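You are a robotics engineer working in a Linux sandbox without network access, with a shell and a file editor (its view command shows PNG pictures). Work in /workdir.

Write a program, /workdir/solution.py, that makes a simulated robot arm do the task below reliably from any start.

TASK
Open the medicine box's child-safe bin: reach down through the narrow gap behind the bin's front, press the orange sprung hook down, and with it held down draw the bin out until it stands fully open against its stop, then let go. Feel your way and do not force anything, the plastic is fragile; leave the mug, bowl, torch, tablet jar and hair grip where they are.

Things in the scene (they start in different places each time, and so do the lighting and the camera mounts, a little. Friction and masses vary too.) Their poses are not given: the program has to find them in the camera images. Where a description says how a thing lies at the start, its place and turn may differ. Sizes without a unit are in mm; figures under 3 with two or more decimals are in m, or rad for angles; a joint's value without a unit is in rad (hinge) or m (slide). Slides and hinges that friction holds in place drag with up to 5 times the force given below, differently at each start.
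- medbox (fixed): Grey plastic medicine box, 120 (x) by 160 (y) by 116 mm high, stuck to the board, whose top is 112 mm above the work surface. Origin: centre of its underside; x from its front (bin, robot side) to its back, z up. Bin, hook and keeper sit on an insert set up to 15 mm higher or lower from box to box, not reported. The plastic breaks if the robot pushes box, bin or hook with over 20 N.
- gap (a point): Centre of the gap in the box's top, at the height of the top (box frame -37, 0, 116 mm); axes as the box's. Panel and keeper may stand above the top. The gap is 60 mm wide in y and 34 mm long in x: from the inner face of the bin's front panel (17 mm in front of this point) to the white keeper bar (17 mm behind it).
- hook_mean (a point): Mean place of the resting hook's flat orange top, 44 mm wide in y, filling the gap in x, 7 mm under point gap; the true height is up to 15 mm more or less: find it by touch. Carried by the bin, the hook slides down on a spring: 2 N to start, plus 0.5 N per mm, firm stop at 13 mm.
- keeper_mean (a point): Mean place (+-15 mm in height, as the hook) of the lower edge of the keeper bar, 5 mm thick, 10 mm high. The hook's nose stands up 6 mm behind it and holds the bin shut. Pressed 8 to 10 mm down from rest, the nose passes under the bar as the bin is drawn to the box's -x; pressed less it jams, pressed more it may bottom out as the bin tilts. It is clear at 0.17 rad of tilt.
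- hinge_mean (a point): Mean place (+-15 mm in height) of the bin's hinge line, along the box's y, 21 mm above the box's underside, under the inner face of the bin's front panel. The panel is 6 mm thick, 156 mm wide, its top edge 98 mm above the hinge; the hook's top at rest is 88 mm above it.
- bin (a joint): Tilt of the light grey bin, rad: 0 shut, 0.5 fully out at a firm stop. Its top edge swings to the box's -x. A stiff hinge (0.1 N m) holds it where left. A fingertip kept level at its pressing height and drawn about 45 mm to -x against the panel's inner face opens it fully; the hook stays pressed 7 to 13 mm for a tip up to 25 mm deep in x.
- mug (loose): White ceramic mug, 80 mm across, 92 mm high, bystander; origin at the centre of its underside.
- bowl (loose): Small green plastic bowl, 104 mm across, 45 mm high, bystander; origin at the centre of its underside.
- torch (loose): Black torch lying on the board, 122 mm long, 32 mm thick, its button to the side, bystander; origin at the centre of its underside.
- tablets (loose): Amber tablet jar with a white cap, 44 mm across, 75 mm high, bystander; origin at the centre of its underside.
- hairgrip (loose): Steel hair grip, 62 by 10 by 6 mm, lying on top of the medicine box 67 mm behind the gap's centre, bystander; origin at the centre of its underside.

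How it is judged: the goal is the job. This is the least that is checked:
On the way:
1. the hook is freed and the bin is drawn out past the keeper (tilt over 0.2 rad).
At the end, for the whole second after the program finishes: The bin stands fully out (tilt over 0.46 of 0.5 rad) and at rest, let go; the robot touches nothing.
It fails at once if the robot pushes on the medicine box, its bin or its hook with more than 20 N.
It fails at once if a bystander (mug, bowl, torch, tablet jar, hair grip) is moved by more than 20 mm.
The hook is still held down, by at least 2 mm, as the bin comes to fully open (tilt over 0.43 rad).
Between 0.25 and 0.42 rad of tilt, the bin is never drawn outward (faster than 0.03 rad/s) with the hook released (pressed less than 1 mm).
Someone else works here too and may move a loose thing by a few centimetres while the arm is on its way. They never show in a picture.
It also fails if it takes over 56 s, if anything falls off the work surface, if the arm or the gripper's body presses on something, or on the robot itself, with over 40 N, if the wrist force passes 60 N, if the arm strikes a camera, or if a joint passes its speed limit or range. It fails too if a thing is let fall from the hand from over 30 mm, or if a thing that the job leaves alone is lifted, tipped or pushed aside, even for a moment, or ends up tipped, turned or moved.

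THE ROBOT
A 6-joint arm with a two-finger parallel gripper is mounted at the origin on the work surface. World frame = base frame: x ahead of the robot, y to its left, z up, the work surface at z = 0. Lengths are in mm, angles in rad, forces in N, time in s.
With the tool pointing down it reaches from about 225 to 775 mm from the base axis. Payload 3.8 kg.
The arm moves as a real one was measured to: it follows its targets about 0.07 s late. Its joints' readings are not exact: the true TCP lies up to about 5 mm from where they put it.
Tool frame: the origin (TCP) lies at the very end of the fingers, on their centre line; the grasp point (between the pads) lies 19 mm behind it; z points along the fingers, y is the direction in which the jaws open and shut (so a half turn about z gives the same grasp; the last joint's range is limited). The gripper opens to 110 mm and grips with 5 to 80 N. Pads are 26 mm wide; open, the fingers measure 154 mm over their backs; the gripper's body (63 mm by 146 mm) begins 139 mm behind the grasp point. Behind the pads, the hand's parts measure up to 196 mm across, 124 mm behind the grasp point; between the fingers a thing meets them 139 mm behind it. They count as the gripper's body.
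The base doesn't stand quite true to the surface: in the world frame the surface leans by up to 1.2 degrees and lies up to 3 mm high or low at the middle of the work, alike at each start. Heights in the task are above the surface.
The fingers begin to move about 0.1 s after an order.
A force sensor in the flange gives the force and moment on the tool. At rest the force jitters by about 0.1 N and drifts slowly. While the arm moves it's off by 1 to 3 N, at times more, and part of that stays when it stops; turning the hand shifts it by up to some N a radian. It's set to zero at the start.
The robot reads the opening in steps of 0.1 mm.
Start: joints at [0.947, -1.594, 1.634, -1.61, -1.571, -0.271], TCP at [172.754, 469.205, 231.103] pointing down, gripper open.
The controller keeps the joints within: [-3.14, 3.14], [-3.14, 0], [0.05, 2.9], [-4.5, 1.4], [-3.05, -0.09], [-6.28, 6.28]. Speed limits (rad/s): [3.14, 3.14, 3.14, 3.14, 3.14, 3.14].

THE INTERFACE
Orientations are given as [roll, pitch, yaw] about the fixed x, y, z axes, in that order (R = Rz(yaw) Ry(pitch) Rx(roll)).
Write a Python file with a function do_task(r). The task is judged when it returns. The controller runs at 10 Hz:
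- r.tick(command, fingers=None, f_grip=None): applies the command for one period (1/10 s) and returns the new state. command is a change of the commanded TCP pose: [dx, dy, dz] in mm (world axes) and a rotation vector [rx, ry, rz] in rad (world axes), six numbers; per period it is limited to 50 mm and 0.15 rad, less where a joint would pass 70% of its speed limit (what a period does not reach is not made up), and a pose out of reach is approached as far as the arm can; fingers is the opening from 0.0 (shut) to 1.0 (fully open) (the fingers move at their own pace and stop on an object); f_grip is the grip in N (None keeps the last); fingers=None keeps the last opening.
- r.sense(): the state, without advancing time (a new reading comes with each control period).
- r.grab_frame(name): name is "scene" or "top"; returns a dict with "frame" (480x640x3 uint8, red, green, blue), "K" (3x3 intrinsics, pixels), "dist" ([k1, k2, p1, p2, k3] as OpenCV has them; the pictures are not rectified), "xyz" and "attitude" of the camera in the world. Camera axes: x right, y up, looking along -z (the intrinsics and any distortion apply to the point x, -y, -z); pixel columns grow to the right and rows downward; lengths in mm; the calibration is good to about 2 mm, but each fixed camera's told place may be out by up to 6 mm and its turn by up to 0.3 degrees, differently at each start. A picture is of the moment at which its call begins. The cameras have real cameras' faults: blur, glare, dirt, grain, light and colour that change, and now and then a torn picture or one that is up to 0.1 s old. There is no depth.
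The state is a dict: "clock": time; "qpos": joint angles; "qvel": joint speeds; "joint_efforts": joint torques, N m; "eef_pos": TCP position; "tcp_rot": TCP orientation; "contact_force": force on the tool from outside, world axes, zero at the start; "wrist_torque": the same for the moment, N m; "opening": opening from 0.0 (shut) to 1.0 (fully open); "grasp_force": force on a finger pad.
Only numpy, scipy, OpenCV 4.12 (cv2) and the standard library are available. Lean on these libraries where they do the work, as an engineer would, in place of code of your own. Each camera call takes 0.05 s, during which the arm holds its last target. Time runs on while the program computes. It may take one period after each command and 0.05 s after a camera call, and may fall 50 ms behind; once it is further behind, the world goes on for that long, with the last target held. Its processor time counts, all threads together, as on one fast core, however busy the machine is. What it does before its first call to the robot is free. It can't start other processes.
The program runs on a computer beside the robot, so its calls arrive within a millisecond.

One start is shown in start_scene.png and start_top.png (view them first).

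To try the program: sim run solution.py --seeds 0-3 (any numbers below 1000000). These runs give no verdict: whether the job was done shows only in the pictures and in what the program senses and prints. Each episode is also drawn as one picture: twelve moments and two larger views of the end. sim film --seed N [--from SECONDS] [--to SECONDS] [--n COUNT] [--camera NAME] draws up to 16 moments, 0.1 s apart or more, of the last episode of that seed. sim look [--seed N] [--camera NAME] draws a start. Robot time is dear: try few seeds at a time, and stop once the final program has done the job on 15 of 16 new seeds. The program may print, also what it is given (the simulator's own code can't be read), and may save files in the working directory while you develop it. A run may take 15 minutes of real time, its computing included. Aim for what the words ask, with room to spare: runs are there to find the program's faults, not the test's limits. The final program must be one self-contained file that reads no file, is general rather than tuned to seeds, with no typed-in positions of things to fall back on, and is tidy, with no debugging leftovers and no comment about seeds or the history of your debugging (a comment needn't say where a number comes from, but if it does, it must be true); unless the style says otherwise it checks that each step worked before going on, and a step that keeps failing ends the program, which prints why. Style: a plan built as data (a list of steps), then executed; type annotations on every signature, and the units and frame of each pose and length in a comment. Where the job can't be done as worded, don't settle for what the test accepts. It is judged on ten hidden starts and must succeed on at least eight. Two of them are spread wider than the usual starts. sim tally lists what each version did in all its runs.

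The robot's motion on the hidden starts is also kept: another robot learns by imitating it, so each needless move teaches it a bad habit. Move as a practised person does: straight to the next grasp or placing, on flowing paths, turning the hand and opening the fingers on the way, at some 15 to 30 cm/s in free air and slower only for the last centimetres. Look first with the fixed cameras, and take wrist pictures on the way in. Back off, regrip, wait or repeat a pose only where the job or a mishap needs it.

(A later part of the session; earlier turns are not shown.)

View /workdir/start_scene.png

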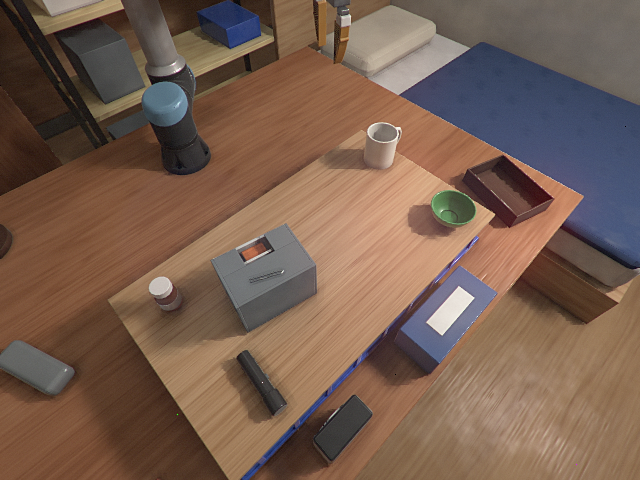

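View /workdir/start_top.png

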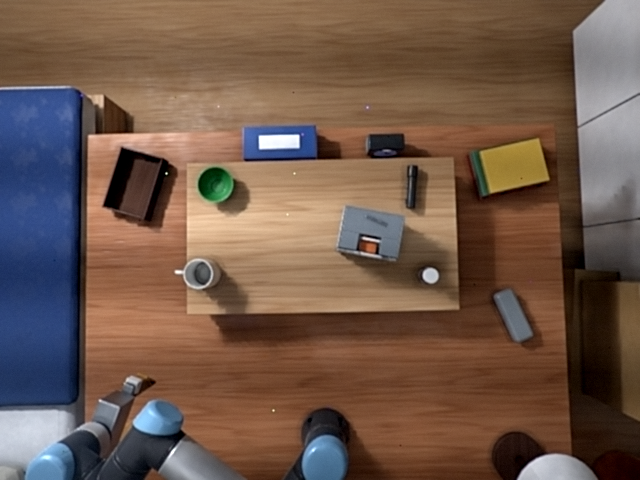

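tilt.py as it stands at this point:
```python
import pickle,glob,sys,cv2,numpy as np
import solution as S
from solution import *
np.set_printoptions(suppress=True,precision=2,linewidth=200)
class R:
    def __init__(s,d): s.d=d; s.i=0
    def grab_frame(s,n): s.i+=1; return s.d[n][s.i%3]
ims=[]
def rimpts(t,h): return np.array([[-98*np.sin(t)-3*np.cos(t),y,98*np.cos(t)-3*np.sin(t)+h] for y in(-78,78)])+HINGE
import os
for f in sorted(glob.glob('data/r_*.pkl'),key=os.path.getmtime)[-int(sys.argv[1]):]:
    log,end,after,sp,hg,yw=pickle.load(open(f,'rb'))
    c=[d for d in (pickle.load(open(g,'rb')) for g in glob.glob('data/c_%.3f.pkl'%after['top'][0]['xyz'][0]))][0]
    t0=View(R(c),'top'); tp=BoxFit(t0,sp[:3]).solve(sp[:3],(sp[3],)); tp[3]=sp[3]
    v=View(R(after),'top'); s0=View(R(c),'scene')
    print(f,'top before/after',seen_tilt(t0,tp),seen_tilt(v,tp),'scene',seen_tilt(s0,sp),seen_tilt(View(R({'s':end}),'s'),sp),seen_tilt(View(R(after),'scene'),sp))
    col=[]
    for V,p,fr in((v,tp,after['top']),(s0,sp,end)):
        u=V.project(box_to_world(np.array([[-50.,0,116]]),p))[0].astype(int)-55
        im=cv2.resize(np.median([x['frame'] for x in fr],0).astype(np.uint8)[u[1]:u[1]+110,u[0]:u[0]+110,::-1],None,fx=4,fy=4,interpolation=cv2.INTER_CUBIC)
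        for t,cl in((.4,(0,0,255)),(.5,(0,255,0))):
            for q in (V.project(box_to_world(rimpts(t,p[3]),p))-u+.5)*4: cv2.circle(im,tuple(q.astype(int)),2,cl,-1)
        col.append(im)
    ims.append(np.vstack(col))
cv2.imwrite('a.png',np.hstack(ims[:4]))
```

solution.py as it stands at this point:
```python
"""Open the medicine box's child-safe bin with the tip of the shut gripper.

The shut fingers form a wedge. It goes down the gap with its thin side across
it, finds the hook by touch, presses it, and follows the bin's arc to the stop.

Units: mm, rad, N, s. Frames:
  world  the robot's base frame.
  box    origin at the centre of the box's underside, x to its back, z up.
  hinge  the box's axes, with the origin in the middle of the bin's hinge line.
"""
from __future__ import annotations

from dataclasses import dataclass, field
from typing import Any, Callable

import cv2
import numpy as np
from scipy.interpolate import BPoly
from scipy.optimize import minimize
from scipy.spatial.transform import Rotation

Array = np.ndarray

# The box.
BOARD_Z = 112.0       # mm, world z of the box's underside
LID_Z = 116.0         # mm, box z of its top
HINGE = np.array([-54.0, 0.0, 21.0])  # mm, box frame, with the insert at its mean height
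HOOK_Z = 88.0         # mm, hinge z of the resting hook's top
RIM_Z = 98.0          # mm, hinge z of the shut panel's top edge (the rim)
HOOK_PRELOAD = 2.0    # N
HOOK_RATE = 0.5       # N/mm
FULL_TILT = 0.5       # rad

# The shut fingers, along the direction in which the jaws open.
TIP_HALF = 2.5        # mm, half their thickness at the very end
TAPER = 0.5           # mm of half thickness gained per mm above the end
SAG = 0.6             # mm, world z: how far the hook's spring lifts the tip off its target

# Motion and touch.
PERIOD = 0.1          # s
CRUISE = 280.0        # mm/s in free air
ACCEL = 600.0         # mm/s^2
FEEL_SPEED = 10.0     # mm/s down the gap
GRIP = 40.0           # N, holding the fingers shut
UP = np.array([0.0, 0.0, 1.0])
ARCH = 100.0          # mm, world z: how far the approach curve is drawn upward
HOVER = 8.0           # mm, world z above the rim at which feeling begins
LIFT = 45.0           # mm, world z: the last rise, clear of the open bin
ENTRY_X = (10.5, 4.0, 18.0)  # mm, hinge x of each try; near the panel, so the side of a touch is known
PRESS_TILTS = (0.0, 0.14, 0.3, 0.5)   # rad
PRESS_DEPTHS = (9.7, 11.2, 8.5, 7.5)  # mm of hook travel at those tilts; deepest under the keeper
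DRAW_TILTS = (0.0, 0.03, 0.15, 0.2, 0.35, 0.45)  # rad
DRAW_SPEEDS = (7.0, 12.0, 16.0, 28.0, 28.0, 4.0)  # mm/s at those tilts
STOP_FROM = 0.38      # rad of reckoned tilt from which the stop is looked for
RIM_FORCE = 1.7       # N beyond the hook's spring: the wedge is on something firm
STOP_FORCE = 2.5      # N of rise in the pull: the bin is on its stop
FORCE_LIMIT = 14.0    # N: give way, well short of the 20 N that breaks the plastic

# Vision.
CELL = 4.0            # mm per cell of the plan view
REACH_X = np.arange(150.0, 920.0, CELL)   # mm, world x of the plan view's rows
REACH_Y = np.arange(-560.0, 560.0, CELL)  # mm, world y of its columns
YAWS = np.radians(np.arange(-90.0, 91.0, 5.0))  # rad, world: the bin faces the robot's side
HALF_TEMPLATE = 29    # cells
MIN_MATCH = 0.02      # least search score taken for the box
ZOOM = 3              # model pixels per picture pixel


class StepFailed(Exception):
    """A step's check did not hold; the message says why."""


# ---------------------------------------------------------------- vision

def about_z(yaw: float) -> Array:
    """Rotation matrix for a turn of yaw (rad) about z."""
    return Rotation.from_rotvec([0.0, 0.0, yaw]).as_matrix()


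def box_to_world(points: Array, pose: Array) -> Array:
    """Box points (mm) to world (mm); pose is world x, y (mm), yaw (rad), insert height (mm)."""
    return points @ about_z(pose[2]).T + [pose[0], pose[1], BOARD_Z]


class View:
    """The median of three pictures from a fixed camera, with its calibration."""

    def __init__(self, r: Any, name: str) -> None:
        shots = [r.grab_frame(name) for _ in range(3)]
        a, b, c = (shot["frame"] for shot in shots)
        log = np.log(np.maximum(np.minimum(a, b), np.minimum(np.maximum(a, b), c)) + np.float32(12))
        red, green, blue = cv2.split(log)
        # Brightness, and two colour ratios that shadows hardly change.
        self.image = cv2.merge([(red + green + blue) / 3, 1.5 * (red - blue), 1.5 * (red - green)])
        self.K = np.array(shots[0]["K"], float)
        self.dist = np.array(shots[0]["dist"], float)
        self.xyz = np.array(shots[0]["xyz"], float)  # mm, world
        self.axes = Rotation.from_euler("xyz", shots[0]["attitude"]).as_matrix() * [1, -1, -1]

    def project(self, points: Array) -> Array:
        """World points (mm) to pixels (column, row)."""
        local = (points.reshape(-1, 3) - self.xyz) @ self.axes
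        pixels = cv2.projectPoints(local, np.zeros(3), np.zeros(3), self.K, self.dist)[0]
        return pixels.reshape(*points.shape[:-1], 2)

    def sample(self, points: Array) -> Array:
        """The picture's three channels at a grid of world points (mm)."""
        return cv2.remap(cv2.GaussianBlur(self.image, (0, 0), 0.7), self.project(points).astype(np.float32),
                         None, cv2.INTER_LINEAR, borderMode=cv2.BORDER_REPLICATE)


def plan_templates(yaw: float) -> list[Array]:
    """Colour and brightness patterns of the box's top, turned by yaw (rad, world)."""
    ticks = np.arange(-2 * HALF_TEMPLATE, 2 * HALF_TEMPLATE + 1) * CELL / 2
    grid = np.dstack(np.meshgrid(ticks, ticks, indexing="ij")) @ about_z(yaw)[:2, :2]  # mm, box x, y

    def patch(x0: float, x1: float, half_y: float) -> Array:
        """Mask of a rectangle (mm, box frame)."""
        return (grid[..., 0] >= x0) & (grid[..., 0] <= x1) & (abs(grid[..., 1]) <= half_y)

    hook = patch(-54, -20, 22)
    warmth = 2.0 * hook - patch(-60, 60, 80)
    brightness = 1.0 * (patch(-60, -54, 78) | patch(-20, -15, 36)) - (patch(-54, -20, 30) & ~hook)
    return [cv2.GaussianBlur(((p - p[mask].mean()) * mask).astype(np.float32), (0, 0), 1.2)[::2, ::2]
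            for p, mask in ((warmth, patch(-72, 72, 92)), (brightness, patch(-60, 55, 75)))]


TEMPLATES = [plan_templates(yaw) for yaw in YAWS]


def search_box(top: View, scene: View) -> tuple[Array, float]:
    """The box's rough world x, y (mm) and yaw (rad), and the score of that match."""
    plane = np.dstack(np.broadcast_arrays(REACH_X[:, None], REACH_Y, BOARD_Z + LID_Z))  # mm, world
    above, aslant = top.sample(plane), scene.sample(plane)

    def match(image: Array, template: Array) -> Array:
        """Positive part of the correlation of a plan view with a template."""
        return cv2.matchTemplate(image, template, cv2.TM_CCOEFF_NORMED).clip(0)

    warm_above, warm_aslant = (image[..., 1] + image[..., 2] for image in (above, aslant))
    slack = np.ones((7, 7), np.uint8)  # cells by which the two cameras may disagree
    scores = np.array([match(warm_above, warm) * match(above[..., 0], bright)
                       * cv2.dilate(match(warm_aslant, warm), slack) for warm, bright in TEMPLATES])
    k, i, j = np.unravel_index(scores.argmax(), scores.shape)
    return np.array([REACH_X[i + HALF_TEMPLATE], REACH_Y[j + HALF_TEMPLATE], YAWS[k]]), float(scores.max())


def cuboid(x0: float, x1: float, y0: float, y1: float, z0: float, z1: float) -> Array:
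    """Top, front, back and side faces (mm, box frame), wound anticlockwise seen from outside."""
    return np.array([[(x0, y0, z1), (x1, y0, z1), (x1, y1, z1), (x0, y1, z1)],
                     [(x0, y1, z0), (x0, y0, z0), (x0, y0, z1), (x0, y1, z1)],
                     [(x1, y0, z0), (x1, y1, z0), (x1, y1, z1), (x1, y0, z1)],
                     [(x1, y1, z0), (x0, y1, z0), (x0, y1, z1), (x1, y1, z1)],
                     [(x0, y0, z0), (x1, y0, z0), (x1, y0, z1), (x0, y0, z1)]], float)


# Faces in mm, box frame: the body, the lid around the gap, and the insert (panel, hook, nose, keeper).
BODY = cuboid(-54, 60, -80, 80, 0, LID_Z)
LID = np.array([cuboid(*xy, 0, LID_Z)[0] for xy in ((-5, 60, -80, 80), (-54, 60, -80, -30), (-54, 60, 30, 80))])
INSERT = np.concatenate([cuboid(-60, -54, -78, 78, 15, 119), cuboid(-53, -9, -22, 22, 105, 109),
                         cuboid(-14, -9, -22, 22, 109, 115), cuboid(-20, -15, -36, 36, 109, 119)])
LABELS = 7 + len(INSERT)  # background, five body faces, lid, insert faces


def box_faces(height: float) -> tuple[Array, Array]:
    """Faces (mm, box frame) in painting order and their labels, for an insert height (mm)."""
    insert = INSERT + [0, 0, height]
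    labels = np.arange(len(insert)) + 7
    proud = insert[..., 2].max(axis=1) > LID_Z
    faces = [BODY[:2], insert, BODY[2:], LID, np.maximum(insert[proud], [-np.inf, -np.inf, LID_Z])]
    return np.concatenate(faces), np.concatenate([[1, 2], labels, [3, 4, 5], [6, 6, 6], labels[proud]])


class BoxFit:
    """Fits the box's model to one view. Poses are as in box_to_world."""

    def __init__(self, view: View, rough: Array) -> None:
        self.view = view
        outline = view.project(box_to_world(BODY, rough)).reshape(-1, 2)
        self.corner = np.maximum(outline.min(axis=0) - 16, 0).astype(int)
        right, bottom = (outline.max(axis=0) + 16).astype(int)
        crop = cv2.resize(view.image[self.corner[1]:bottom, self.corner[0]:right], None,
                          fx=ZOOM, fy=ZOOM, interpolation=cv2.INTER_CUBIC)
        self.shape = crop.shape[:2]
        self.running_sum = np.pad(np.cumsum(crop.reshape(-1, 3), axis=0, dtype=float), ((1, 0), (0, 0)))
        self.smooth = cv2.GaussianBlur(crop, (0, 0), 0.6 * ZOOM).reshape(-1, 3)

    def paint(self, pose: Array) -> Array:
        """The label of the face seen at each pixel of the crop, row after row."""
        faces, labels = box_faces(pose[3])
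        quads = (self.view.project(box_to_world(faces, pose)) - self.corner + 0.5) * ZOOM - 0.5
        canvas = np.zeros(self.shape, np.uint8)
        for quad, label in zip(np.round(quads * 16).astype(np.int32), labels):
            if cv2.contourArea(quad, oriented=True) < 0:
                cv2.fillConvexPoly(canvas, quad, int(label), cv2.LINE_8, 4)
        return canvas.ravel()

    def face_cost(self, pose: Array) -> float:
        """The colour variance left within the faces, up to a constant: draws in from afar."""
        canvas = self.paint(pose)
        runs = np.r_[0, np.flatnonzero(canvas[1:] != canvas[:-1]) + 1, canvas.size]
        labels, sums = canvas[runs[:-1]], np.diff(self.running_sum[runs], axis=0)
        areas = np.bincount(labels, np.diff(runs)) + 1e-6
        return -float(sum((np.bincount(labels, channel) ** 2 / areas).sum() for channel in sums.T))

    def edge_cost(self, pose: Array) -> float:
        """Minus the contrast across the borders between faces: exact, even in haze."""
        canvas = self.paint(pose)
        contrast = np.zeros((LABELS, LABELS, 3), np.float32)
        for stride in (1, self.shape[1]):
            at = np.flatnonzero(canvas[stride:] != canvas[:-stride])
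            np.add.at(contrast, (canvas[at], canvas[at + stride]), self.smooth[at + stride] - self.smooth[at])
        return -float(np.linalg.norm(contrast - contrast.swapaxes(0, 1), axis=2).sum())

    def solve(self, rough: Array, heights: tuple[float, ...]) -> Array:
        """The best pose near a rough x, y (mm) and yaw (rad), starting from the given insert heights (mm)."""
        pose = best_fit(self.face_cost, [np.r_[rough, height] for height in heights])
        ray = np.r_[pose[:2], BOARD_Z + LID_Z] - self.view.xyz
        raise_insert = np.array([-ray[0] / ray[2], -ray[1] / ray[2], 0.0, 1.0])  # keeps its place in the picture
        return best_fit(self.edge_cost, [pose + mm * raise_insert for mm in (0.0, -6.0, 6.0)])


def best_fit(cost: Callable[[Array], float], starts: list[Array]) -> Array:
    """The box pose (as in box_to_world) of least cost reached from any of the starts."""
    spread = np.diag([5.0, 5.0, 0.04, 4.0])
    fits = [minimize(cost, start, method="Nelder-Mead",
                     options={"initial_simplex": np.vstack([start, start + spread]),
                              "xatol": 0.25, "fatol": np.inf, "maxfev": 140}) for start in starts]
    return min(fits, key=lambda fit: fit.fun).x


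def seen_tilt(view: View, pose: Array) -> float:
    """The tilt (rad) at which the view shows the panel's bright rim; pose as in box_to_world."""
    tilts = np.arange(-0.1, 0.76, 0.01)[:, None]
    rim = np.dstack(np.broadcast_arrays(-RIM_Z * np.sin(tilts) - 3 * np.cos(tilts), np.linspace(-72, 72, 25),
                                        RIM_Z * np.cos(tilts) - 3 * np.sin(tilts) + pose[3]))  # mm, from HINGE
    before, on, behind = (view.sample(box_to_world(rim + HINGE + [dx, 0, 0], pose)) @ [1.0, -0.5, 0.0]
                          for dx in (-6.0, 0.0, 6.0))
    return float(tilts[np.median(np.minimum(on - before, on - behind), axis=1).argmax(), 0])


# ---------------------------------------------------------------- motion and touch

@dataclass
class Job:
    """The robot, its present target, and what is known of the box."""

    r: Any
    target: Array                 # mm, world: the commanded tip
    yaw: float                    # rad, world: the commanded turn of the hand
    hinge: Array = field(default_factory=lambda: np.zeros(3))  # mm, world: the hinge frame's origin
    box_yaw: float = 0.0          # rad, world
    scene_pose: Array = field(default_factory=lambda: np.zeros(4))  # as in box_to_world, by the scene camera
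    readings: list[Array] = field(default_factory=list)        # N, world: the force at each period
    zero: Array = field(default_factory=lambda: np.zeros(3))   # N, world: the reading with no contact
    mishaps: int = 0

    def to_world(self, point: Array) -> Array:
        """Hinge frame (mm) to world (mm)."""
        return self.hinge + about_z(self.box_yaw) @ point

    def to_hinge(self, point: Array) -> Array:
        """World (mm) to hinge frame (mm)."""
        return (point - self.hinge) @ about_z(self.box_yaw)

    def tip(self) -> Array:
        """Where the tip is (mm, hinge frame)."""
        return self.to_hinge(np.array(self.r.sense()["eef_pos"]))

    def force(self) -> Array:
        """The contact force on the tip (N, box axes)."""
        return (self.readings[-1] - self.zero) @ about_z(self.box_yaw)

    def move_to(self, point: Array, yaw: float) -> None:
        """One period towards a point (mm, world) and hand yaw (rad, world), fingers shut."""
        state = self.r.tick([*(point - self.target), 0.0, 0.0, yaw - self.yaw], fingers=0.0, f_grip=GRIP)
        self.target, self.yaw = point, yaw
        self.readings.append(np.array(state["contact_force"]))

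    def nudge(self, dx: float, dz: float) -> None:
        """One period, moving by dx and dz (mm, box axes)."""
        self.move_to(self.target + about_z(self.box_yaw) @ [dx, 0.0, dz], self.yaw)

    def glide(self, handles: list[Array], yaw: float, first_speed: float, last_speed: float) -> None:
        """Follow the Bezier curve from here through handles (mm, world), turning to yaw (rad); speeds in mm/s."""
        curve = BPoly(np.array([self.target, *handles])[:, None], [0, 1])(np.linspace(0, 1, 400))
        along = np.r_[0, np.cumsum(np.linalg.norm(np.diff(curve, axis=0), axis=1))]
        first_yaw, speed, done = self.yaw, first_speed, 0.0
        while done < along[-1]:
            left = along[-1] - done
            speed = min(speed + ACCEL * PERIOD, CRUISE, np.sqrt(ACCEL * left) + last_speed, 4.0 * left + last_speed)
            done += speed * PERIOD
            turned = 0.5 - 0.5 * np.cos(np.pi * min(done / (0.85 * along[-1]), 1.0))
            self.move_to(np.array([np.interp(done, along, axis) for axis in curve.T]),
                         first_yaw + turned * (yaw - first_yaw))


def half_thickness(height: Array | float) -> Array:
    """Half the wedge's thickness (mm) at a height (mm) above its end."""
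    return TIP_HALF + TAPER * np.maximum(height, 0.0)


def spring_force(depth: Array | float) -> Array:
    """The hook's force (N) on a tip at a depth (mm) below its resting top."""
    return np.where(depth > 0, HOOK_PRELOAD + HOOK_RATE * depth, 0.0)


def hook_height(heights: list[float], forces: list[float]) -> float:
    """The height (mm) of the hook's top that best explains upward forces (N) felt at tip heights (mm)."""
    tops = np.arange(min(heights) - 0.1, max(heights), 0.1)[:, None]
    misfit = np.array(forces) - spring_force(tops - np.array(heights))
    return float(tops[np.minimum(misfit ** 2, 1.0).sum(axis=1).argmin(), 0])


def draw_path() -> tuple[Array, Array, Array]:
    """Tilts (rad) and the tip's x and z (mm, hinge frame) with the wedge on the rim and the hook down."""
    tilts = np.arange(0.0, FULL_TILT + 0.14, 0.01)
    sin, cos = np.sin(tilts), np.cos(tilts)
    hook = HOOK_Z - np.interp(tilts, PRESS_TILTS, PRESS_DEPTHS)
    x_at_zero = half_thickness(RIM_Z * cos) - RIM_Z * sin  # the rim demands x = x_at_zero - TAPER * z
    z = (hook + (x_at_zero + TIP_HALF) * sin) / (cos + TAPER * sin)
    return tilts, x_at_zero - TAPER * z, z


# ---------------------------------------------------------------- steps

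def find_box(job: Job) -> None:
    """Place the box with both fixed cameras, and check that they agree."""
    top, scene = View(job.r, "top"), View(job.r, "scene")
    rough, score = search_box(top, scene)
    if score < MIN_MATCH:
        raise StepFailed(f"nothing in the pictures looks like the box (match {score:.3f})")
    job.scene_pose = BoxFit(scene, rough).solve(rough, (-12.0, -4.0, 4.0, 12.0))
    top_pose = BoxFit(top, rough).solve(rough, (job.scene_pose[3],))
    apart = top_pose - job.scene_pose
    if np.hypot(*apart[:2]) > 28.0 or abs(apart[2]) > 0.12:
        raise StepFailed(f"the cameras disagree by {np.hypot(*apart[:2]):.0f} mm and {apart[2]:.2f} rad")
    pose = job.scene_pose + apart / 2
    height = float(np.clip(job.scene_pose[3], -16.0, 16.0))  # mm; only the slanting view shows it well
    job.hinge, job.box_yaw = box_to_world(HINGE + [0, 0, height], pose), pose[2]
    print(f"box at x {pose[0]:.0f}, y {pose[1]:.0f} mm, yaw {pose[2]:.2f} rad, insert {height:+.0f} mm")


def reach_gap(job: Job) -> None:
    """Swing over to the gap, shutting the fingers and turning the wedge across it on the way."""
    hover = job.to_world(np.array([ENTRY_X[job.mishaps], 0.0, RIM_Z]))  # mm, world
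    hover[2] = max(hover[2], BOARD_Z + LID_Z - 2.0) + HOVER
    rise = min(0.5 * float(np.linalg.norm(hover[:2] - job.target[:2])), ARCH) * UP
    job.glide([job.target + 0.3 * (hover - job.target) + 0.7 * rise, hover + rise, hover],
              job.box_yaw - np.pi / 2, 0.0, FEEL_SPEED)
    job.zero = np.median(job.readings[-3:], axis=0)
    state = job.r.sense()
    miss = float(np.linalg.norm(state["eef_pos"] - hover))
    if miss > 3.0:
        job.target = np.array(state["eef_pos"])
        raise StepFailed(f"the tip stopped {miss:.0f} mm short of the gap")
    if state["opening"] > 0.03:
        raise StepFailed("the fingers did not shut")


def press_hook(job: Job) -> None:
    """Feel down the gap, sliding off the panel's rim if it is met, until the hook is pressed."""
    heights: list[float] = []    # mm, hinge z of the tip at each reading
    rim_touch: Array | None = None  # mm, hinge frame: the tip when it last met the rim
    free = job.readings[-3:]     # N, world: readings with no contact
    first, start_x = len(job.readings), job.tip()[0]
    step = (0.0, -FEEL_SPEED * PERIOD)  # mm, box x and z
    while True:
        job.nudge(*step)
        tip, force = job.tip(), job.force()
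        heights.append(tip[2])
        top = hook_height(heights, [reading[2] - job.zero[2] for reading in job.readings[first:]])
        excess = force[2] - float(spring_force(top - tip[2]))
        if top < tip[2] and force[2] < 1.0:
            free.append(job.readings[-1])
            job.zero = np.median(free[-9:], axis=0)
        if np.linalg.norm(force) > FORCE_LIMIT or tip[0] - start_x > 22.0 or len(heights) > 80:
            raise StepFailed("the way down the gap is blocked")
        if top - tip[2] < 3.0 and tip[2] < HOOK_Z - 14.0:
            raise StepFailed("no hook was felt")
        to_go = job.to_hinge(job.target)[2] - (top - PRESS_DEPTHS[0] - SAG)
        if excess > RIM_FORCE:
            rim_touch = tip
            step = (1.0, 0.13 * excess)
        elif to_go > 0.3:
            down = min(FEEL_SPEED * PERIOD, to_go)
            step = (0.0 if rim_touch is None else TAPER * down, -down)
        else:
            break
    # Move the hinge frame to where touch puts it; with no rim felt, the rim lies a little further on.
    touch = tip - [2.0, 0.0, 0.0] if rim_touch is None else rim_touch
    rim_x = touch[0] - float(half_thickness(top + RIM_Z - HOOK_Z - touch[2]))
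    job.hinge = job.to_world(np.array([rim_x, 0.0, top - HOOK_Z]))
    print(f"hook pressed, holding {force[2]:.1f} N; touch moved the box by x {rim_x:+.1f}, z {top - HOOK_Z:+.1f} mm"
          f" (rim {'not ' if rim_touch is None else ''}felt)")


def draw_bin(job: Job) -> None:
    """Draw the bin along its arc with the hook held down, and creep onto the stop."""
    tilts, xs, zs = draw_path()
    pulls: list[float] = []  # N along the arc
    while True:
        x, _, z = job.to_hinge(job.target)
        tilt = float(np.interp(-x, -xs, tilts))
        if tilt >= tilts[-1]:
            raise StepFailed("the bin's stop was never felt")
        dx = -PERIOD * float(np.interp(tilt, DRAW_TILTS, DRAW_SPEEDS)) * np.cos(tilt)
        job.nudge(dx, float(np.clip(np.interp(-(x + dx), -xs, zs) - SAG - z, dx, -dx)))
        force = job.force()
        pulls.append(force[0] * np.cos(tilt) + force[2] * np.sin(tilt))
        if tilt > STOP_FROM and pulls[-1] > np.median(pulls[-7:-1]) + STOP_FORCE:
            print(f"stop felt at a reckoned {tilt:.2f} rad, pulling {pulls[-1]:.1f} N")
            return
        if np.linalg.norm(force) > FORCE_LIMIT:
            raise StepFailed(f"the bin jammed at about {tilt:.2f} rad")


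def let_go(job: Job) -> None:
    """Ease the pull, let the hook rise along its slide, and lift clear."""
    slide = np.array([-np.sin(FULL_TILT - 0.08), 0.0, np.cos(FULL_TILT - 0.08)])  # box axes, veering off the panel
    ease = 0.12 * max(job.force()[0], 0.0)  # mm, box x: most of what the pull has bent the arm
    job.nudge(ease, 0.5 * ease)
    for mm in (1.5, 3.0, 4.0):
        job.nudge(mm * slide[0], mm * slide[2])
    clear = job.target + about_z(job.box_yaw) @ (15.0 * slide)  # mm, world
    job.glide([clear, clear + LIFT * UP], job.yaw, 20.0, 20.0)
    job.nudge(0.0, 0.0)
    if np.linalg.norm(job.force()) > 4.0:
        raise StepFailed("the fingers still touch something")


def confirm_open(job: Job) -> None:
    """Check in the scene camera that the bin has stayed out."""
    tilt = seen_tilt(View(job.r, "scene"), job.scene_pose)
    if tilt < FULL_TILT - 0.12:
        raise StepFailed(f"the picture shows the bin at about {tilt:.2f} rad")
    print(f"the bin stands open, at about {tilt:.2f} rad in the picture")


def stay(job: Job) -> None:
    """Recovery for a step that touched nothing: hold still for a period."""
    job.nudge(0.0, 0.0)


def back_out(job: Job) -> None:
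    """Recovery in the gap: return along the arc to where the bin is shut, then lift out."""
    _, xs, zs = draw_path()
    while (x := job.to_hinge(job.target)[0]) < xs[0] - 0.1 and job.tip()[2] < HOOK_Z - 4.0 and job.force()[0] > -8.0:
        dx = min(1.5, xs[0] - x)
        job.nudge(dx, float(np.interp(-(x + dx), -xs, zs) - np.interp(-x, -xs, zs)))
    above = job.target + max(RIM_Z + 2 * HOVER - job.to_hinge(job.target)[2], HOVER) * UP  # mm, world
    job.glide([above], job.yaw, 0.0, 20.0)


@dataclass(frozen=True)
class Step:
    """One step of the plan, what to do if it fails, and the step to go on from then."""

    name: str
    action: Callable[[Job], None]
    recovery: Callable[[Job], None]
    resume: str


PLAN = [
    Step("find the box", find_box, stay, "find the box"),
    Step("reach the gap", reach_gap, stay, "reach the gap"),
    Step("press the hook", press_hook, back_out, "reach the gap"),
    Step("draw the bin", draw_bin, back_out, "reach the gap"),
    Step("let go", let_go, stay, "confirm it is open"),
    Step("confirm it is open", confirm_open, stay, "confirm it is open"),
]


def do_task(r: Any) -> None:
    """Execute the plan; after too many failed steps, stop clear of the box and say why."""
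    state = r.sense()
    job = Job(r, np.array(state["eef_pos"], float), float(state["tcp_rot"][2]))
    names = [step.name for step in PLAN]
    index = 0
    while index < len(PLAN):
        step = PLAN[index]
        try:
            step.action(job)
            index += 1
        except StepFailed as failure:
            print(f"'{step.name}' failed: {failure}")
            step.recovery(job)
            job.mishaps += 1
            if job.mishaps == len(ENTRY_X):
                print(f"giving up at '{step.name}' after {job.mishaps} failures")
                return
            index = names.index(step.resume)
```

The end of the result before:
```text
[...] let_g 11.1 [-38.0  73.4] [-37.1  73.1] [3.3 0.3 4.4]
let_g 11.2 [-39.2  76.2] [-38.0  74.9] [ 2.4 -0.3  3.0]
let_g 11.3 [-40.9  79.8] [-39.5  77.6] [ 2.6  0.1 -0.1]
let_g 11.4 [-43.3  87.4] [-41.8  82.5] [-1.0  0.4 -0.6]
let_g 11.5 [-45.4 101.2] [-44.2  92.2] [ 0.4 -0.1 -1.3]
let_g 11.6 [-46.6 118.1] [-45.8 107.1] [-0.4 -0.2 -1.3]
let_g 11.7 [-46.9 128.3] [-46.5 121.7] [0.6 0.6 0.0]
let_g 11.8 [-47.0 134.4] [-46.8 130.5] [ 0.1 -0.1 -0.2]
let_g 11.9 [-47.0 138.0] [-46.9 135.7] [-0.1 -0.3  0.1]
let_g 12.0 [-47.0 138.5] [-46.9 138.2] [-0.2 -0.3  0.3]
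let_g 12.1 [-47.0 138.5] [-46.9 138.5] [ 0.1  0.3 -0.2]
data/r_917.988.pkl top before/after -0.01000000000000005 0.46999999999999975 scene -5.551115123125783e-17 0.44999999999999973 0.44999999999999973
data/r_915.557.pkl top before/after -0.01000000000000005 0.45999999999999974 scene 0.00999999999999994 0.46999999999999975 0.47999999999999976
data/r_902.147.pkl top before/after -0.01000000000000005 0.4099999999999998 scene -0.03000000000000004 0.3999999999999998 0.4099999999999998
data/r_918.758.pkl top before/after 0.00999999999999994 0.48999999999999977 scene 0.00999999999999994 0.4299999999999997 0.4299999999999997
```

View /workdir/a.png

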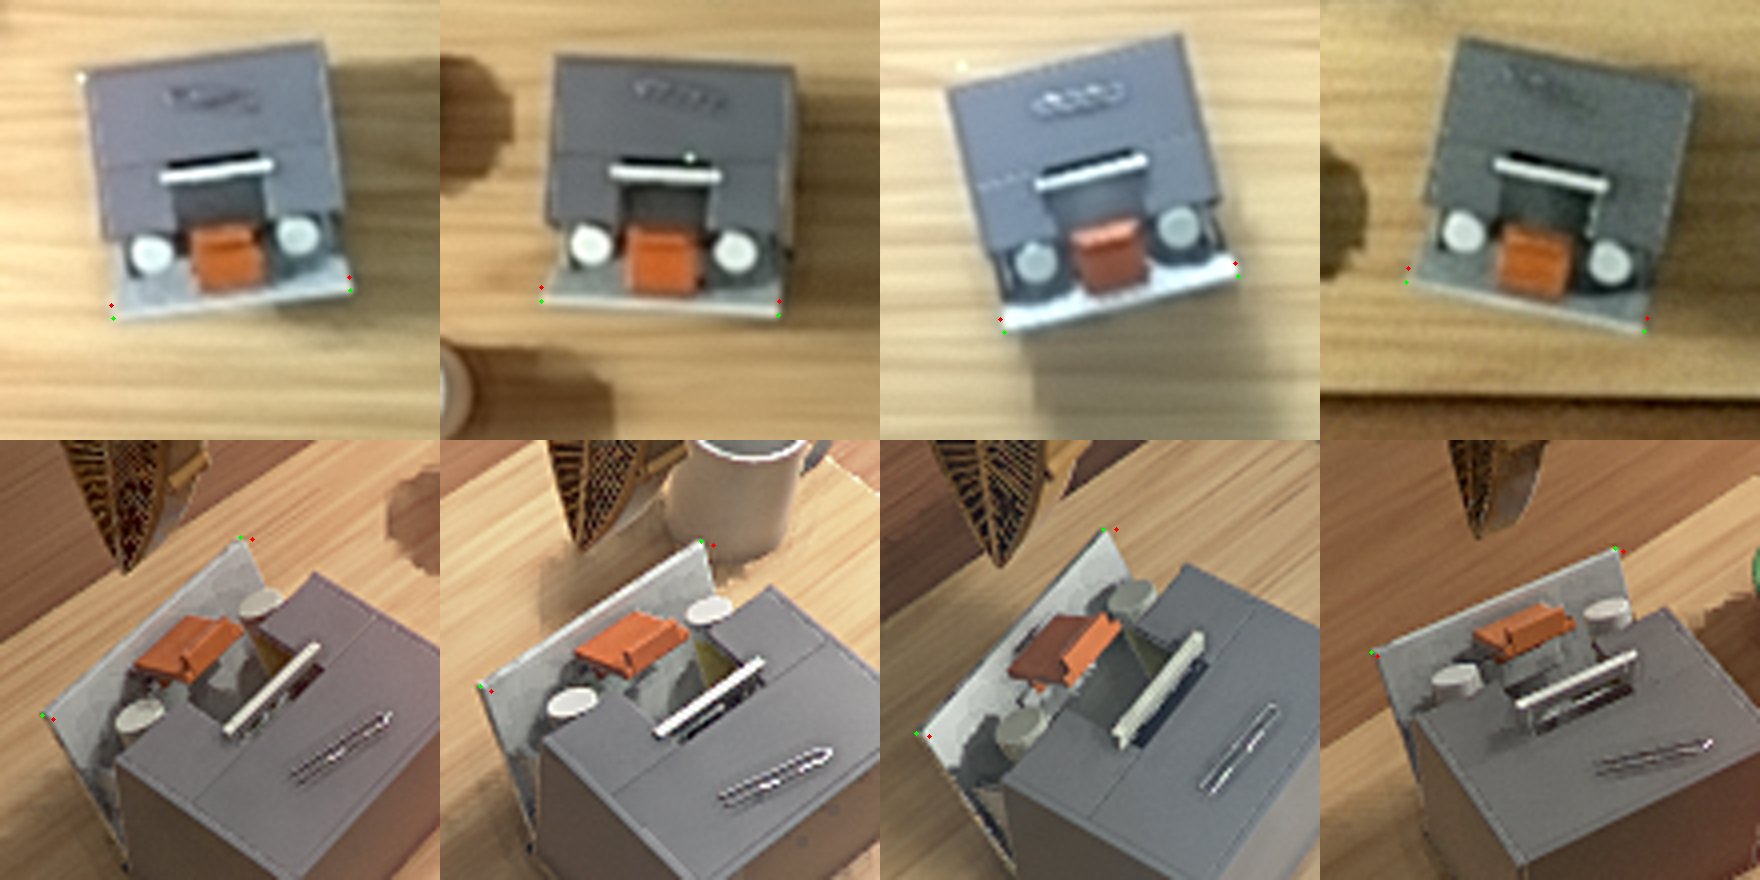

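```bash
cd /workdir; python3 - <<'E'
s=open('solution.py').read()
def rep(a,b):
    global s
    assert s.count(a)==1,a
    s=s.replace(a,b)
def block(a,b,new):
    global s
    s=s[:s.index(a)]+new+s[s.index(b):]
block('def seen_tilt','# ---------------------------------------------------------------- motion','''def seen_tilt(view: View, pose: Array) -> float:
    """The tilt (rad) at which the view shows the grey panel's outline; pose as in box_to_world."""
    tilts = np.arange(-0.1, 0.66, 0.01)[:, None]
    edge = np.dstack(np.broadcast_arrays(-RIM_Z * np.sin(tilts) - 6 * np.cos(tilts), np.linspace(-72, 72, 25),
                                         RIM_Z * np.cos(tilts) - 6 * np.sin(tilts) + pose[3]))  # mm, from HINGE
    outside, inside = (view.sample(box_to_world(edge + HINGE + [dx, 0, 0], pose))[..., 1] for dx in (-4.0, 4.0))
    return float(tilts[np.median(outside - inside, axis=1).argmax(), 0])


''')
rep('''    return float(tops[np.minimum(misfit ** 2, 1.0).sum(axis=1).argmin(), 0])''',
'''    # Too much force may come from the gap's edges; too little rules a height out.
    return float(tops[(misfit.clip(-2.5, 0.8) ** 2).sum(axis=1).argmin(), 0])''')
block('def press_hook','def draw_bin','''def press_hook(job: Job) -> None:
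    """Feel down the gap, sliding off its edge if that is met, until the hook is pressed."""
    job.entries += 1
    heights: list[float] = []       # mm, hinge z of the tip at each reading
    free = job.readings[-3:]        # N, world: readings with no contact
    first, start_x = len(job.readings), job.tip()[0]
    touch: Array | None = None      # mm, hinge frame: the tip when it last met an edge
    away = 1.0                      # sign of box x that leads off that edge: + the rim, - the keeper
    owed = 0.0                      # mm, box x: clearance still to be gained
    step = (0.0, -FEEL_SPEED * PERIOD)  # mm, box x and z
    while True:
        job.nudge(*step)
        tip, force = job.tip(), job.force()
        heights.append(tip[2])
        top = hook_height(heights, [reading[2] - job.zero[2] for reading in job.readings[first:]])
        if touch is None and top < tip[2] and force[2] < 0.8:
            free.append(job.readings[-1])
            job.zero = np.median(free[-9:], axis=0)
        if np.linalg.norm(force) > FORCE_LIMIT or abs(tip[0] - start_x) > 26.0 or len(heights) > 80:
            raise StepFailed("the way down the gap is blocked")
        if top - tip[2] < 3.0 and tip[2] < HOOK_Z - 14.0:
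            raise StepFailed("no hook was felt")
        if touch is not None and -force[0] > MAX_FRICTION * force[2] + EDGE_FORCE:
            away = -1.0
        excess = max(force[2] - float(spring_force(top - tip[2])), 0.0)
        to_go = job.to_hinge(job.target)[2] - (top - PRESS_DEPTHS[0] - SAG)
        if excess + max(away * force[0], 0.0) > EDGE_FORCE:
            touch, owed = tip, CLEARANCE
            step = (away, 0.13 * excess)
        elif to_go > 0.3:
            down, aside = min(FEEL_SPEED * PERIOD, to_go), min(owed, 0.6)
            owed -= aside
            step = (0.0 if touch is None else away * (TAPER * down + aside), -down)
        else:
            break
    # Move the hinge frame to where touch puts it; with no edge felt, the rim lies a little further on.
    at = tip - [2.5, 0.0, 0.0] if touch is None else touch
    edge_x = at[0] - away * (float(half_thickness(top + RIM_Z - HOOK_Z - at[2])) - GIVE)
    rim_x = edge_x if away > 0 else edge_x - GAP_X
    job.hinge = job.to_world(np.array([rim_x, 0.0, top - HOOK_Z]))
    edge = "no edge" if touch is None else "rim" if away > 0 else "keeper"
    print(f"hook pressed with {force[2]:.1f} N, {edge} felt; touch corrects x by {rim_x:+.1f}, z by {top - HOOK_Z:+.1f} mm")


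''')
rep('''    job.nudge(0.0, 0.0)
    if np.linalg.norm(job.force()) > 4.0:
''','''

def confirm_free(job: Job) -> None:
    """Check, at rest, that the fingers touch nothing."""
    job.nudge(0.0, 0.0)
    if np.linalg.norm(job.force()) > 4.0:
''')
rep('''    Step("let go", let_go, stay, "confirm it is open"),
    Step("confirm it is open", confirm_open, stay, "confirm it is open"),''','''    Step("let go", let_go, stay, "let go"),
    Step("check the fingers", confirm_free, back_out, "check the fingers"),
    Step("check the bin", confirm_open, stay, "check the bin"),''')
rep("    mishaps: int = 0","    entries: int = 0              # times the tip has gone down the gap")
rep("ENTRY_X[job.mishaps]","ENTRY_X[job.entries]")
rep("    index = 0\n","    index, failures = 0, 0\n")
rep("""            job.mishaps += 1
            if job.mishaps == len(ENTRY_X):
                print(f"giving up at '{step.name}' after {job.mishaps} failures")""","""            failures += 1
            if failures == MAX_FAILURES:
                print(f"giving up at '{step.name}' after {failures} failures")""")
rep("(10.5, 4.0, 18.0)  # mm, hinge x of each try; near the panel, so the side of a touch is known","(12.0, 5.0, 19.0)  # mm, hinge x of each try; first near the panel, so a touch most likely is the rim")
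rep("RIM_FORCE = 1.7       # N beyond the hook's spring: the wedge is on something firm\n","""EDGE_FORCE = 2.0      # N beyond what the hook explains: the wedge is on an edge of the gap
MAX_FRICTION = 1.2    # most sideways force per unit of load from a level surface
GIVE = 0.6            # mm, box x: how far wedge and edge have yielded by the time a touch is felt
CLEARANCE = 1.2       # mm, box x: kept from an edge once it has been felt
""")
rep("\n# Vision.","MAX_FAILURES = len(ENTRY_X)\n\n# Vision.")
rep("SAG = 0.6 ","SAG = 0.8 ");rep("HOVER = 8.0 ","HOVER = 9.0 ")
rep("HOOK_PRELOAD = 2.0","GAP_X = 34.0          # mm, hinge x of the keeper's front face\nHOOK_PRELOAD = 2.0")
rep("if tilt < FULL_TILT - 0.12:","if tilt < FULL_TILT - 0.15:")
rep('''"""Check in the scene camera that the bin has stayed out."""''','''"""Check in the scene camera that the bin has stayed out; this view gives the tilt only roughly."""''')
open('solution.py','w').write(s)
E
python3 tilt.py 4; cat solution.py tail_dev.py > dev.py; sim run dev.py --seeds 4,8-14 | grep -v drawn
```

```text
data/r_917.988.pkl top before/after 0.029999999999999943 0.49999999999999967 scene 0.00999999999999994 0.5199999999999997 0.5199999999999997
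data/r_915.557.pkl top before/after 0.029999999999999943 0.49999999999999967 scene 0.00999999999999994 0.5199999999999997 0.5199999999999997
data/r_902.147.pkl top before/after 0.049999999999999906 0.5499999999999997 scene -5.551115123125783e-17 0.48999999999999977 0.49999999999999967
data/r_918.758.pkl top before/after 0.019999999999999934 0.5399999999999997 scene 0.00999999999999994 0.5099999999999997 0.5199999999999997
seed 4: ran (16.37 s, 0.38 s of it while the program computed)
  peaks (forces smoothed over 0.04 s; joint_speed as a share of its limit): {'wrist_N': 10.22, 'joint_speed': 0.26}
  printed:
    box at x 676, y 111 mm, yaw -0.04 rad, insert +1 mm
    hook pressed with 6.5 N, rim felt; touch corrects x by +6.9, z by -1.0 mm
    stop felt at a reckoned 0.51 rad, pulling 9.4 N
    the bin stands open, at about 0.53 rad in the picture
    915.557 t 12.725
seed 8: ran (15.83 s, 0.33 s of it while the program computed)
  peaks (forces smoothed over 0.04 s; joint_speed as a share of its limit): {'wrist_N': 10.25, 'joint_speed': 0.26}
  printed:
    box at x 514, y 56 mm, yaw -0.21 rad, insert -9 mm
    hook pressed with 6.6 N, no edge felt; touch corrects x by -2.0, z by +0.6 mm
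    stop felt at a reckoned 0.51 rad, pulling 9.0 N
    the bin stands open, at about 0.47 rad in the picture
    932.655 t 12.5833
seed 9: ran (16.35 s, 0.45 s of it while the program computed)
  peaks (forces smoothed over 0.04 s; joint_speed as a share of its limit): {'wrist_N': 8.89, 'joint_speed': 0.34}
  printed:
    box at x 610, y -12 mm, yaw 0.18 rad, insert +12 mm
    hook pressed with 6.2 N, rim felt; touch corrects x by +2.6, z by +2.9 mm
    stop felt at a reckoned 0.51 rad, pulling 7.6 N
    the bin stands open, at about 0.51 rad in the picture
    906.943 t 12.6
seed 10: ran (16.26 s, 0.36 s of it while the program computed)
  peaks (forces smoothed over 0.04 s; joint_speed as a share of its limit): {'wrist_N': 10.73, 'joint_speed': 0.3}
  printed:
    box at x 589, y 35 mm, yaw 0.00 rad, insert -4 mm
    hook pressed with 7.2 N, rim felt; touch corrects x by +2.3, z by +1.2 mm
    stop felt at a reckoned 0.52 rad, pulling 10.6 N
    the bin stands open, at about 0.49 rad in the picture
    902.601 t 12.7083
seed 11: ran (16.17 s, 0.37 s of it while the program computed)
  peaks (forces smoothed over 0.04 s; joint_speed as a share of its limit): {'wrist_N': 9.93, 'joint_speed': 0.22}
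  printed:
    box at x 569, y -53 mm, yaw -0.71 rad, insert +3 mm
    hook pressed with 6.2 N, rim felt; touch corrects x by +4.0, z by +2.7 mm
    stop felt at a reckoned 0.51 rad, pulling 8.7 N
    the bin stands open, at about 0.49 rad in the picture
    894.184 t 12.5167
seed 12: ran (15.12 s, 0.42 s of it while the program computed)
  peaks (forces smoothed over 0.04 s; joint_speed as a share of its limit): {'wrist_N': 10.41, 'joint_speed': 0.18}
  printed:
    box at x 632, y 159 mm, yaw -0.35 rad, insert +10 mm
    hook pressed with 7.2 N, no edge felt; touch corrects x by -2.0, z by +4.0 mm
    stop felt at a reckoned 0.50 rad, pulling 10.1 N
    the bin stands open, at about 0.50 rad in the picture
    905.997 t 11.7667
seed 13: ran (16.21 s, 0.41 s of it while the program computed)
  peaks (forces smoothed over 0.04 s; joint_speed as a share of its limit): {'wrist_N': 9.44, 'joint_speed': 0.26}
  printed:
    box at x 653, y 129 mm, yaw -0.02 rad, insert +14 mm
    hook pressed with 6.6 N, rim felt; touch corrects x by +2.4, z by +1.9 mm
    stop felt at a reckoned 0.51 rad, pulling 8.2 N
    the bin stands open, at about 0.51 rad in the picture
    923.632 t 12.7583
seed 14: ran (17.14 s, 0.34 s of it while the program computed)
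  peaks (forces smoothed over 0.04 s; joint_speed as a share of its limit): {'wrist_N': 11.12, 'joint_speed': 0.43}
  printed:
    box at x 532, y 41 mm, yaw 0.42 rad, insert -14 mm
    hook pressed with 6.9 N, rim felt; touch corrects x by +4.2, z by +3.1 mm
    stop felt at a reckoned 0.51 rad, pulling 10.5 N
    the bin stands open, at about 0.51 rad in the picture
    918.198 t 13.5917
8 run
```

```bash
cd /workdir; python3 tilt.py 8; python3 - <<'E'
import pickle,numpy as np
np.set_printoptions(suppress=True,precision=1,linewidth=250,floatmode='fixed')
for k in '915.557 932.655 902.601 905.997 918.198 894.184'.split():
    L=pickle.load(open(f'data/r_{k}.pkl','rb'))[0]; print(k)
    for n in('press_hook','draw_bin','let_go'):
        F=np.array([l[4] for l in L if l[0]==n]); 
        if n=='press_hook':F=F[-18:]
        print(n[:3],'x',F[:,0]);print('    z',F[:,2])
E
cat > inj.py <<'E'

_fb=find_box
def fb(job):
    _fb(job)
    e={514:[9,0,0],569:[-9,0,-5],610:[13,6,0],589:[-13,-6,3]}
    c=job.to_world(np.array([54.,0,0]))[0]; k=min(e,key=lambda v:abs(v-c))
    job.hinge=job.to_world(np.array(e[k],float)); print('inject',e[k])
PLAN[0]=Step("find the box", fb, stay, "find the box")
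E
cat solution.py inj.py tail_dev.py > dev.py; sim run dev.py --seeds 8-11 | grep -v drawn
```

```text
data/r_915.557.pkl top before/after 0.029999999999999943 0.49999999999999967 scene 0.00999999999999994 0.5199999999999997 0.5199999999999997
data/r_932.655.pkl top before/after 0.019999999999999934 0.5599999999999997 scene -0.01000000000000005 0.45999999999999974 0.45999999999999974
data/r_906.943.pkl top before/after 0.029999999999999943 0.5099999999999997 scene -5.551115123125783e-17 0.5099999999999997 0.49999999999999967
data/r_902.601.pkl top before/after 0.029999999999999943 0.5199999999999997 scene -5.551115123125783e-17 0.47999999999999976 0.48999999999999977
data/r_894.184.pkl top before/after -0.07000000000000002 -0.03000000000000004 scene -5.551115123125783e-17 0.5199999999999997 0.46999999999999975
data/r_905.997.pkl top before/after 0.029999999999999943 0.49999999999999967 scene 0.00999999999999994 0.49999999999999967 0.5099999999999997
data/r_918.198.pkl top before/after 0.00999999999999994 0.5499999999999997 scene -0.01000000000000005 0.5199999999999997 0.5199999999999997
data/r_923.632.pkl top before/after -0.07000000000000002 0.5599999999999997 scene 0.00999999999999994 0.5099999999999997 0.5099999999999997
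915.557
pre x [-0.1  0.1  1.0  1.7  1.8  0.3 -1.0 -2.1 -2.2 -2.3 -2.6 -3.0 -3.5 -3.9 -4.4 -4.2 -4.6 -5.1]
    z [-0.2  0.1  1.8  3.5  2.0  0.1  1.6  2.4  2.4  2.9  3.3  3.6  4.7  5.0  5.1  5.7  6.5  6.5]
dra x [-3.6 -0.9  2.1  5.9  6.4  6.7  6.7  6.6  6.8  6.7  7.3  6.6  6.5  7.1  6.3  5.9  5.6  5.1  5.2  5.3  4.7  4.8  4.1  3.8  3.8  3.4  3.6  3.4  3.6  3.4  3.1  3.3  3.1  3.2  2.6  2.9  2.6  2.7  3.1  2.7  2.6  2.7  2.9  2.8  4.7  6.5]
    z [6.8 6.9 6.9 6.3 6.5 5.9 6.5 6.5 6.5 6.2 6.8 6.5 6.9 4.8 7.3 6.9 6.9 6.5 6.9 7.0 6.7 6.6 6.8 7.2 6.8 7.0 7.1 7.2 6.9 6.8 6.8 7.1 6.7 6.8 6.7 6.6 6.7 7.0 6.8 6.8 6.6 6.5 6.8 6.8 7.6 7.6]
let x [ 5.3  2.9  3.0  2.0 -0.9  1.5 -0.0 -0.6  0.3  0.1 -0.1]
    z [ 6.8  5.7  4.6  2.3 -0.6 -1.2 -0.7  0.6 -0.2  0.3 -0.2]
932.655
pre x [ 0.0 -0.2 -0.5 -0.2 -0.1 -0.3 -0.5 -0.6 -0.3 -0.7 -0.2 -0.6 -0.6 -0.5 -0.9 -0.5 -1.0 -1.3]
    z [ 0.4  0.4  0.2 -0.0 -0.2 -0.1  2.1  2.0  2.8  2.9  3.3  4.2  4.3  5.1  5.4  6.0  6.7  6.6]
dra x [0.3 2.3 4.2 5.3 6.9 7.5 7.5 7.8 7.1 7.2 7.1 6.8 6.7 7.0 6.4 6.2 6.1 6.6 5.8 4.9 5.2 4.7 4.3 4.8 4.9 5.0 3.8 3.5 3.5 3.2 3.6 3.7 3.5 3.5 3.5 3.2 3.0 3.3 3.2 3.1 3.1 3.2 3.3 2.9 3.3 4.5 6.0]
    z [6.8 6.7 6.4 6.3 6.5 6.5 6.1 6.0 6.7 7.5 6.9 7.4 7.8 7.5 7.6 7.4 7.7 7.7 7.3 7.1 7.6 7.2 6.6 6.3 6.4 6.7 6.5 6.7 6.4 6.6 7.0 6.8 6.9 7.2 6.7 6.7 6.9 6.9 7.3 6.6 7.0 7.0 6.8 6.9 7.1 7.3 7.7]
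let x [ 4.9  2.5  2.6  1.6  0.4 -0.2  0.8  0.7 -0.5  0.2 -0.2]
    z [ 6.9  6.0  4.7  2.5 -0.7 -1.2 -1.5 -0.4 -0.2 -0.6 -0.2]
902.601
pre x [ 0.0  0.1  0.1 -0.6 -0.2 -0.0 -0.3 -1.0 -0.9 -1.0 -0.6 -0.4 -0.5 -2.2 -3.6 -3.8 -4.4 -4.6]
    z [-0.1 -0.4 -0.1  0.3 -0.1  0.2  2.0  2.7  3.4  3.6  4.2  4.4  7.1  6.6  5.2  5.5  6.9  7.2]
dra x [-3.5 -1.2  1.0  3.7  7.2  6.8  7.0  6.6  6.7  6.1  6.3  6.2  6.3  7.2  8.6  5.1  5.5  5.2  5.5  4.2  4.3  4.0  3.9  3.6  4.0  3.7  3.2  3.2  3.3  3.1  3.3  2.8  2.7  2.7  2.7  2.7  2.8  2.7  3.0  2.7  2.8  2.5  2.9  2.8  2.4  3.5  5.1  7.5]
    z [6.7 7.2 6.9 6.5 6.4 6.2 6.4 6.8 6.9 7.0 6.9 7.3 7.4 5.1 1.9 7.1 7.5 7.8 7.1 7.3 7.6 6.6 6.5 6.9 6.6 7.0 6.7 6.4 6.2 5.9 6.3 6.5 6.6 6.9 6.8 6.9 6.7 6.3 6.2 6.7 6.9 6.9 6.4 6.6 6.7 7.2 7.4 8.3]
let x [ 5.3  3.1  2.7  1.5 -0.2  0.9 -0.1  1.1  0.5  0.8 -0.1]
    z [ 6.9  6.1  4.7  3.0 -0.1 -1.3 -1.0  0.6  0.2 -0.3  0.5]
905.997
pre x [ 0.1  0.3  0.2 -0.3  0.0  0.2  0.2 -0.1 -0.4 -0.5 -0.6 -0.8 -0.4 -0.7 -0.5 -0.9 -0.5 -0.6]
    z [-0.5 -0.1 -0.0  0.2 -0.1 -0.1  0.1  2.3  2.7  3.1  3.6  4.1  4.4  4.6  5.0  5.7  6.5  7.2]
dra x [1.0 3.8 7.2 7.5 7.4 7.3 7.4 7.6 7.2 7.2 7.4 7.1 8.0 9.9 5.8 5.7 5.9 5.8 5.6 5.7 4.9 4.9 4.9 4.6 4.6 3.8 3.9 3.7 3.4 3.8 3.7 3.4 3.9 3.6 3.9 4.1 3.9 3.3 3.5 3.4 3.8 3.9 6.0 7.8]
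    z [7.7 7.0 6.2 6.1 6.6 6.3 7.1 6.8 7.0 7.1 7.1 6.4 5.2 4.3 6.8 7.2 7.4 7.1 7.3 6.7 6.9 6.2 6.5 6.7 5.9 6.1 6.2 6.7 6.4 7.0 6.6 6.6 6.9 6.6 6.5 6.7 6.5 6.4 6.4 6.4 6.0 5.8 6.7 6.8]
let x [ 5.7  3.4  2.6  2.2 -0.2  0.9  0.9  0.4 -0.4 -0.1  0.4]
    z [ 5.5  5.4  4.8  2.6 -1.1 -0.7 -0.5  0.1 -0.2 -0.2  0.8]
918.198
pre x [ 0.2  0.0 -0.3 -0.4 -0.4 -0.8 -0.1 -0.3 -1.0 -2.6 -2.5 -2.7 -3.6 -4.1 -3.7 -4.3 -4.8 -5.2]
    z [-0.6 -0.2 -0.0  0.3  2.2  2.3  3.8  6.5  6.0  3.4  3.7  4.1  4.1  5.0  5.3  6.0  6.4  6.9]
dra x [-4.0 -1.9  0.4  2.4  3.5  6.2  7.6  7.8  7.7  7.4  7.0  6.7  6.8  7.3  7.6  9.1  5.5  6.0  6.0  6.1  5.8  5.1  4.9  4.6  4.8  4.1  3.6  4.0  3.6  3.9  3.4  3.5  3.5  3.8  3.5  3.9  3.8  3.3  3.3  3.3  3.3  3.1  3.6  3.3  3.2  2.9  3.3  5.4  7.4]
    z [6.6 6.6 6.9 6.2 6.2 6.7 6.2 6.3 6.2 6.8 6.8 6.9 7.0 7.6 6.0 2.3 6.0 6.0 7.0 7.1 6.9 6.8 6.8 6.7 6.6 6.6 6.6 7.2 7.0 7.0 6.7 7.1 7.0 7.0 6.9 7.0 7.2 7.1 6.8 6.8 6.9 6.6 6.8 7.0 6.4 6.5 6.5 7.4 8.2]
let x [ 5.6  3.2  2.6  1.5  0.4  0.5 -0.6 -0.3  0.2 -0.0 -0.4]
    z [ 6.9  6.0  4.7  3.4 -1.1 -0.9 -0.2 -0.4  0.5 -0.1  0.2]
894.184
pre x [-0.2 -0.0  0.4 -0.2  0.5  0.5 -0.3 -0.6 -0.2 -0.0 -1.0 -1.9 -2.6 -3.1 -3.5 -4.1 -4.3 -4.8]
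    z [-0.2  0.1 -0.0  0.1  0.3  0.1  1.9  2.1  3.2  5.9  5.3  3.7  3.8  4.8  5.0  5.3  6.1  6.2]
dra x [-4.1 -2.0  0.5  3.5  7.2  6.4  6.6  6.7  6.9  6.8  6.8  6.5  7.8  9.1 10.0  5.5  6.3  6.0  5.8  5.1  5.1  4.7  4.3  4.6  4.0  3.9  4.1  4.0  3.6  3.6  3.4  3.7  3.3  3.4  3.0  3.1  3.3  3.6  3.3  3.5  3.2  3.2  3.3  3.3  3.5  4.2  6.1]
    z [6.6 6.5 6.3 6.1 5.8 5.6 5.9 6.0 5.7 6.4 6.7 6.7 5.7 3.0 0.2 6.1 6.7 6.7 6.8 6.6 6.2 6.4 6.2 6.6 5.9 6.4 6.4 6.0 6.6 6.0 6.3 6.1 6.4 6.6 6.7 6.3 6.6 6.7 5.7 6.1 6.2 6.2 6.0 6.0 6.6 6.7 7.0]
let x [ 4.9  2.8  1.8  0.5  0.2  0.4 -0.6 -0.9 -0.4 -0.3 -0.0]
    z [ 5.9  5.5  3.7  2.1 -1.7 -0.9 -0.2  0.8 -0.3 -0.1 -0.2]
seed 8: ran (16.73 s, 0.33 s of it while the program computed)
  peaks (forces smoothed over 0.04 s; joint_speed as a share of its limit): {'wrist_N': 13.38, 'joint_speed': 0.26}
  printed:
    box at x 514, y 56 mm, yaw -0.21 rad, insert -9 mm
    inject [9, 0, 0]
    hook pressed with 5.9 N, keeper felt; touch corrects x by -13.7, z by +0.5 mm
    stop felt at a reckoned 0.49 rad, pulling 9.7 N
    the bin stands open, at about 0.46 rad in the picture
    932.655 t 13.4833
seed 9: ran (20.03 s, 0.43 s of it while the program computed)
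  peaks (forces smoothed over 0.04 s; joint_speed as a share of its limit): {'wrist_N': 14.59, 'joint_speed': 0.33}
  printed:
    box at x 610, y -12 mm, yaw 0.18 rad, insert +12 mm
    inject [13, 6, 0]
    'press the hook' failed: the way down the gap is blocked
    hook pressed with 6.7 N, no edge felt; touch corrects x by -9.0, z by +2.8 mm
    stop felt at a reckoned 0.52 rad, pulling 8.5 N
    the bin stands open, at about 0.51 rad in the picture
    906.943 t 16.2833
seed 10: ran (16.67 s, 0.37 s of it while the program computed)
  peaks (forces smoothed over 0.04 s; joint_speed as a share of its limit): {'wrist_N': 10.37, 'joint_speed': 0.3}
  printed:
    box at x 589, y 35 mm, yaw 0.00 rad, insert -4 mm
    inject [-13, -6, 3]
    hook pressed with 6.9 N, rim felt; touch corrects x by +13.5, z by -2.3 mm
    stop felt at a reckoned 0.49 rad, pulling 8.1 N
    the bin stands open, at about 0.49 rad in the picture
    902.601 t 13.1167
seed 11: ran (15.37 s, 0.37 s of it while the program computed)
  peaks (forces smoothed over 0.04 s; joint_speed as a share of its limit): {'wrist_N': 10.63, 'joint_speed': 0.22}
  printed:
    box at x 569, y -53 mm, yaw -0.71 rad, insert +3 mm
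    inject [-9, 0, -5]
    hook pressed with 7.3 N, rim felt; touch corrects x by +9.8, z by +8.4 mm
    stop felt at a reckoned 0.49 rad, pulling 8.2 N
    the bin stands open, at about 0.49 rad in the picture
    894.184 t 11.8167
4 run
```

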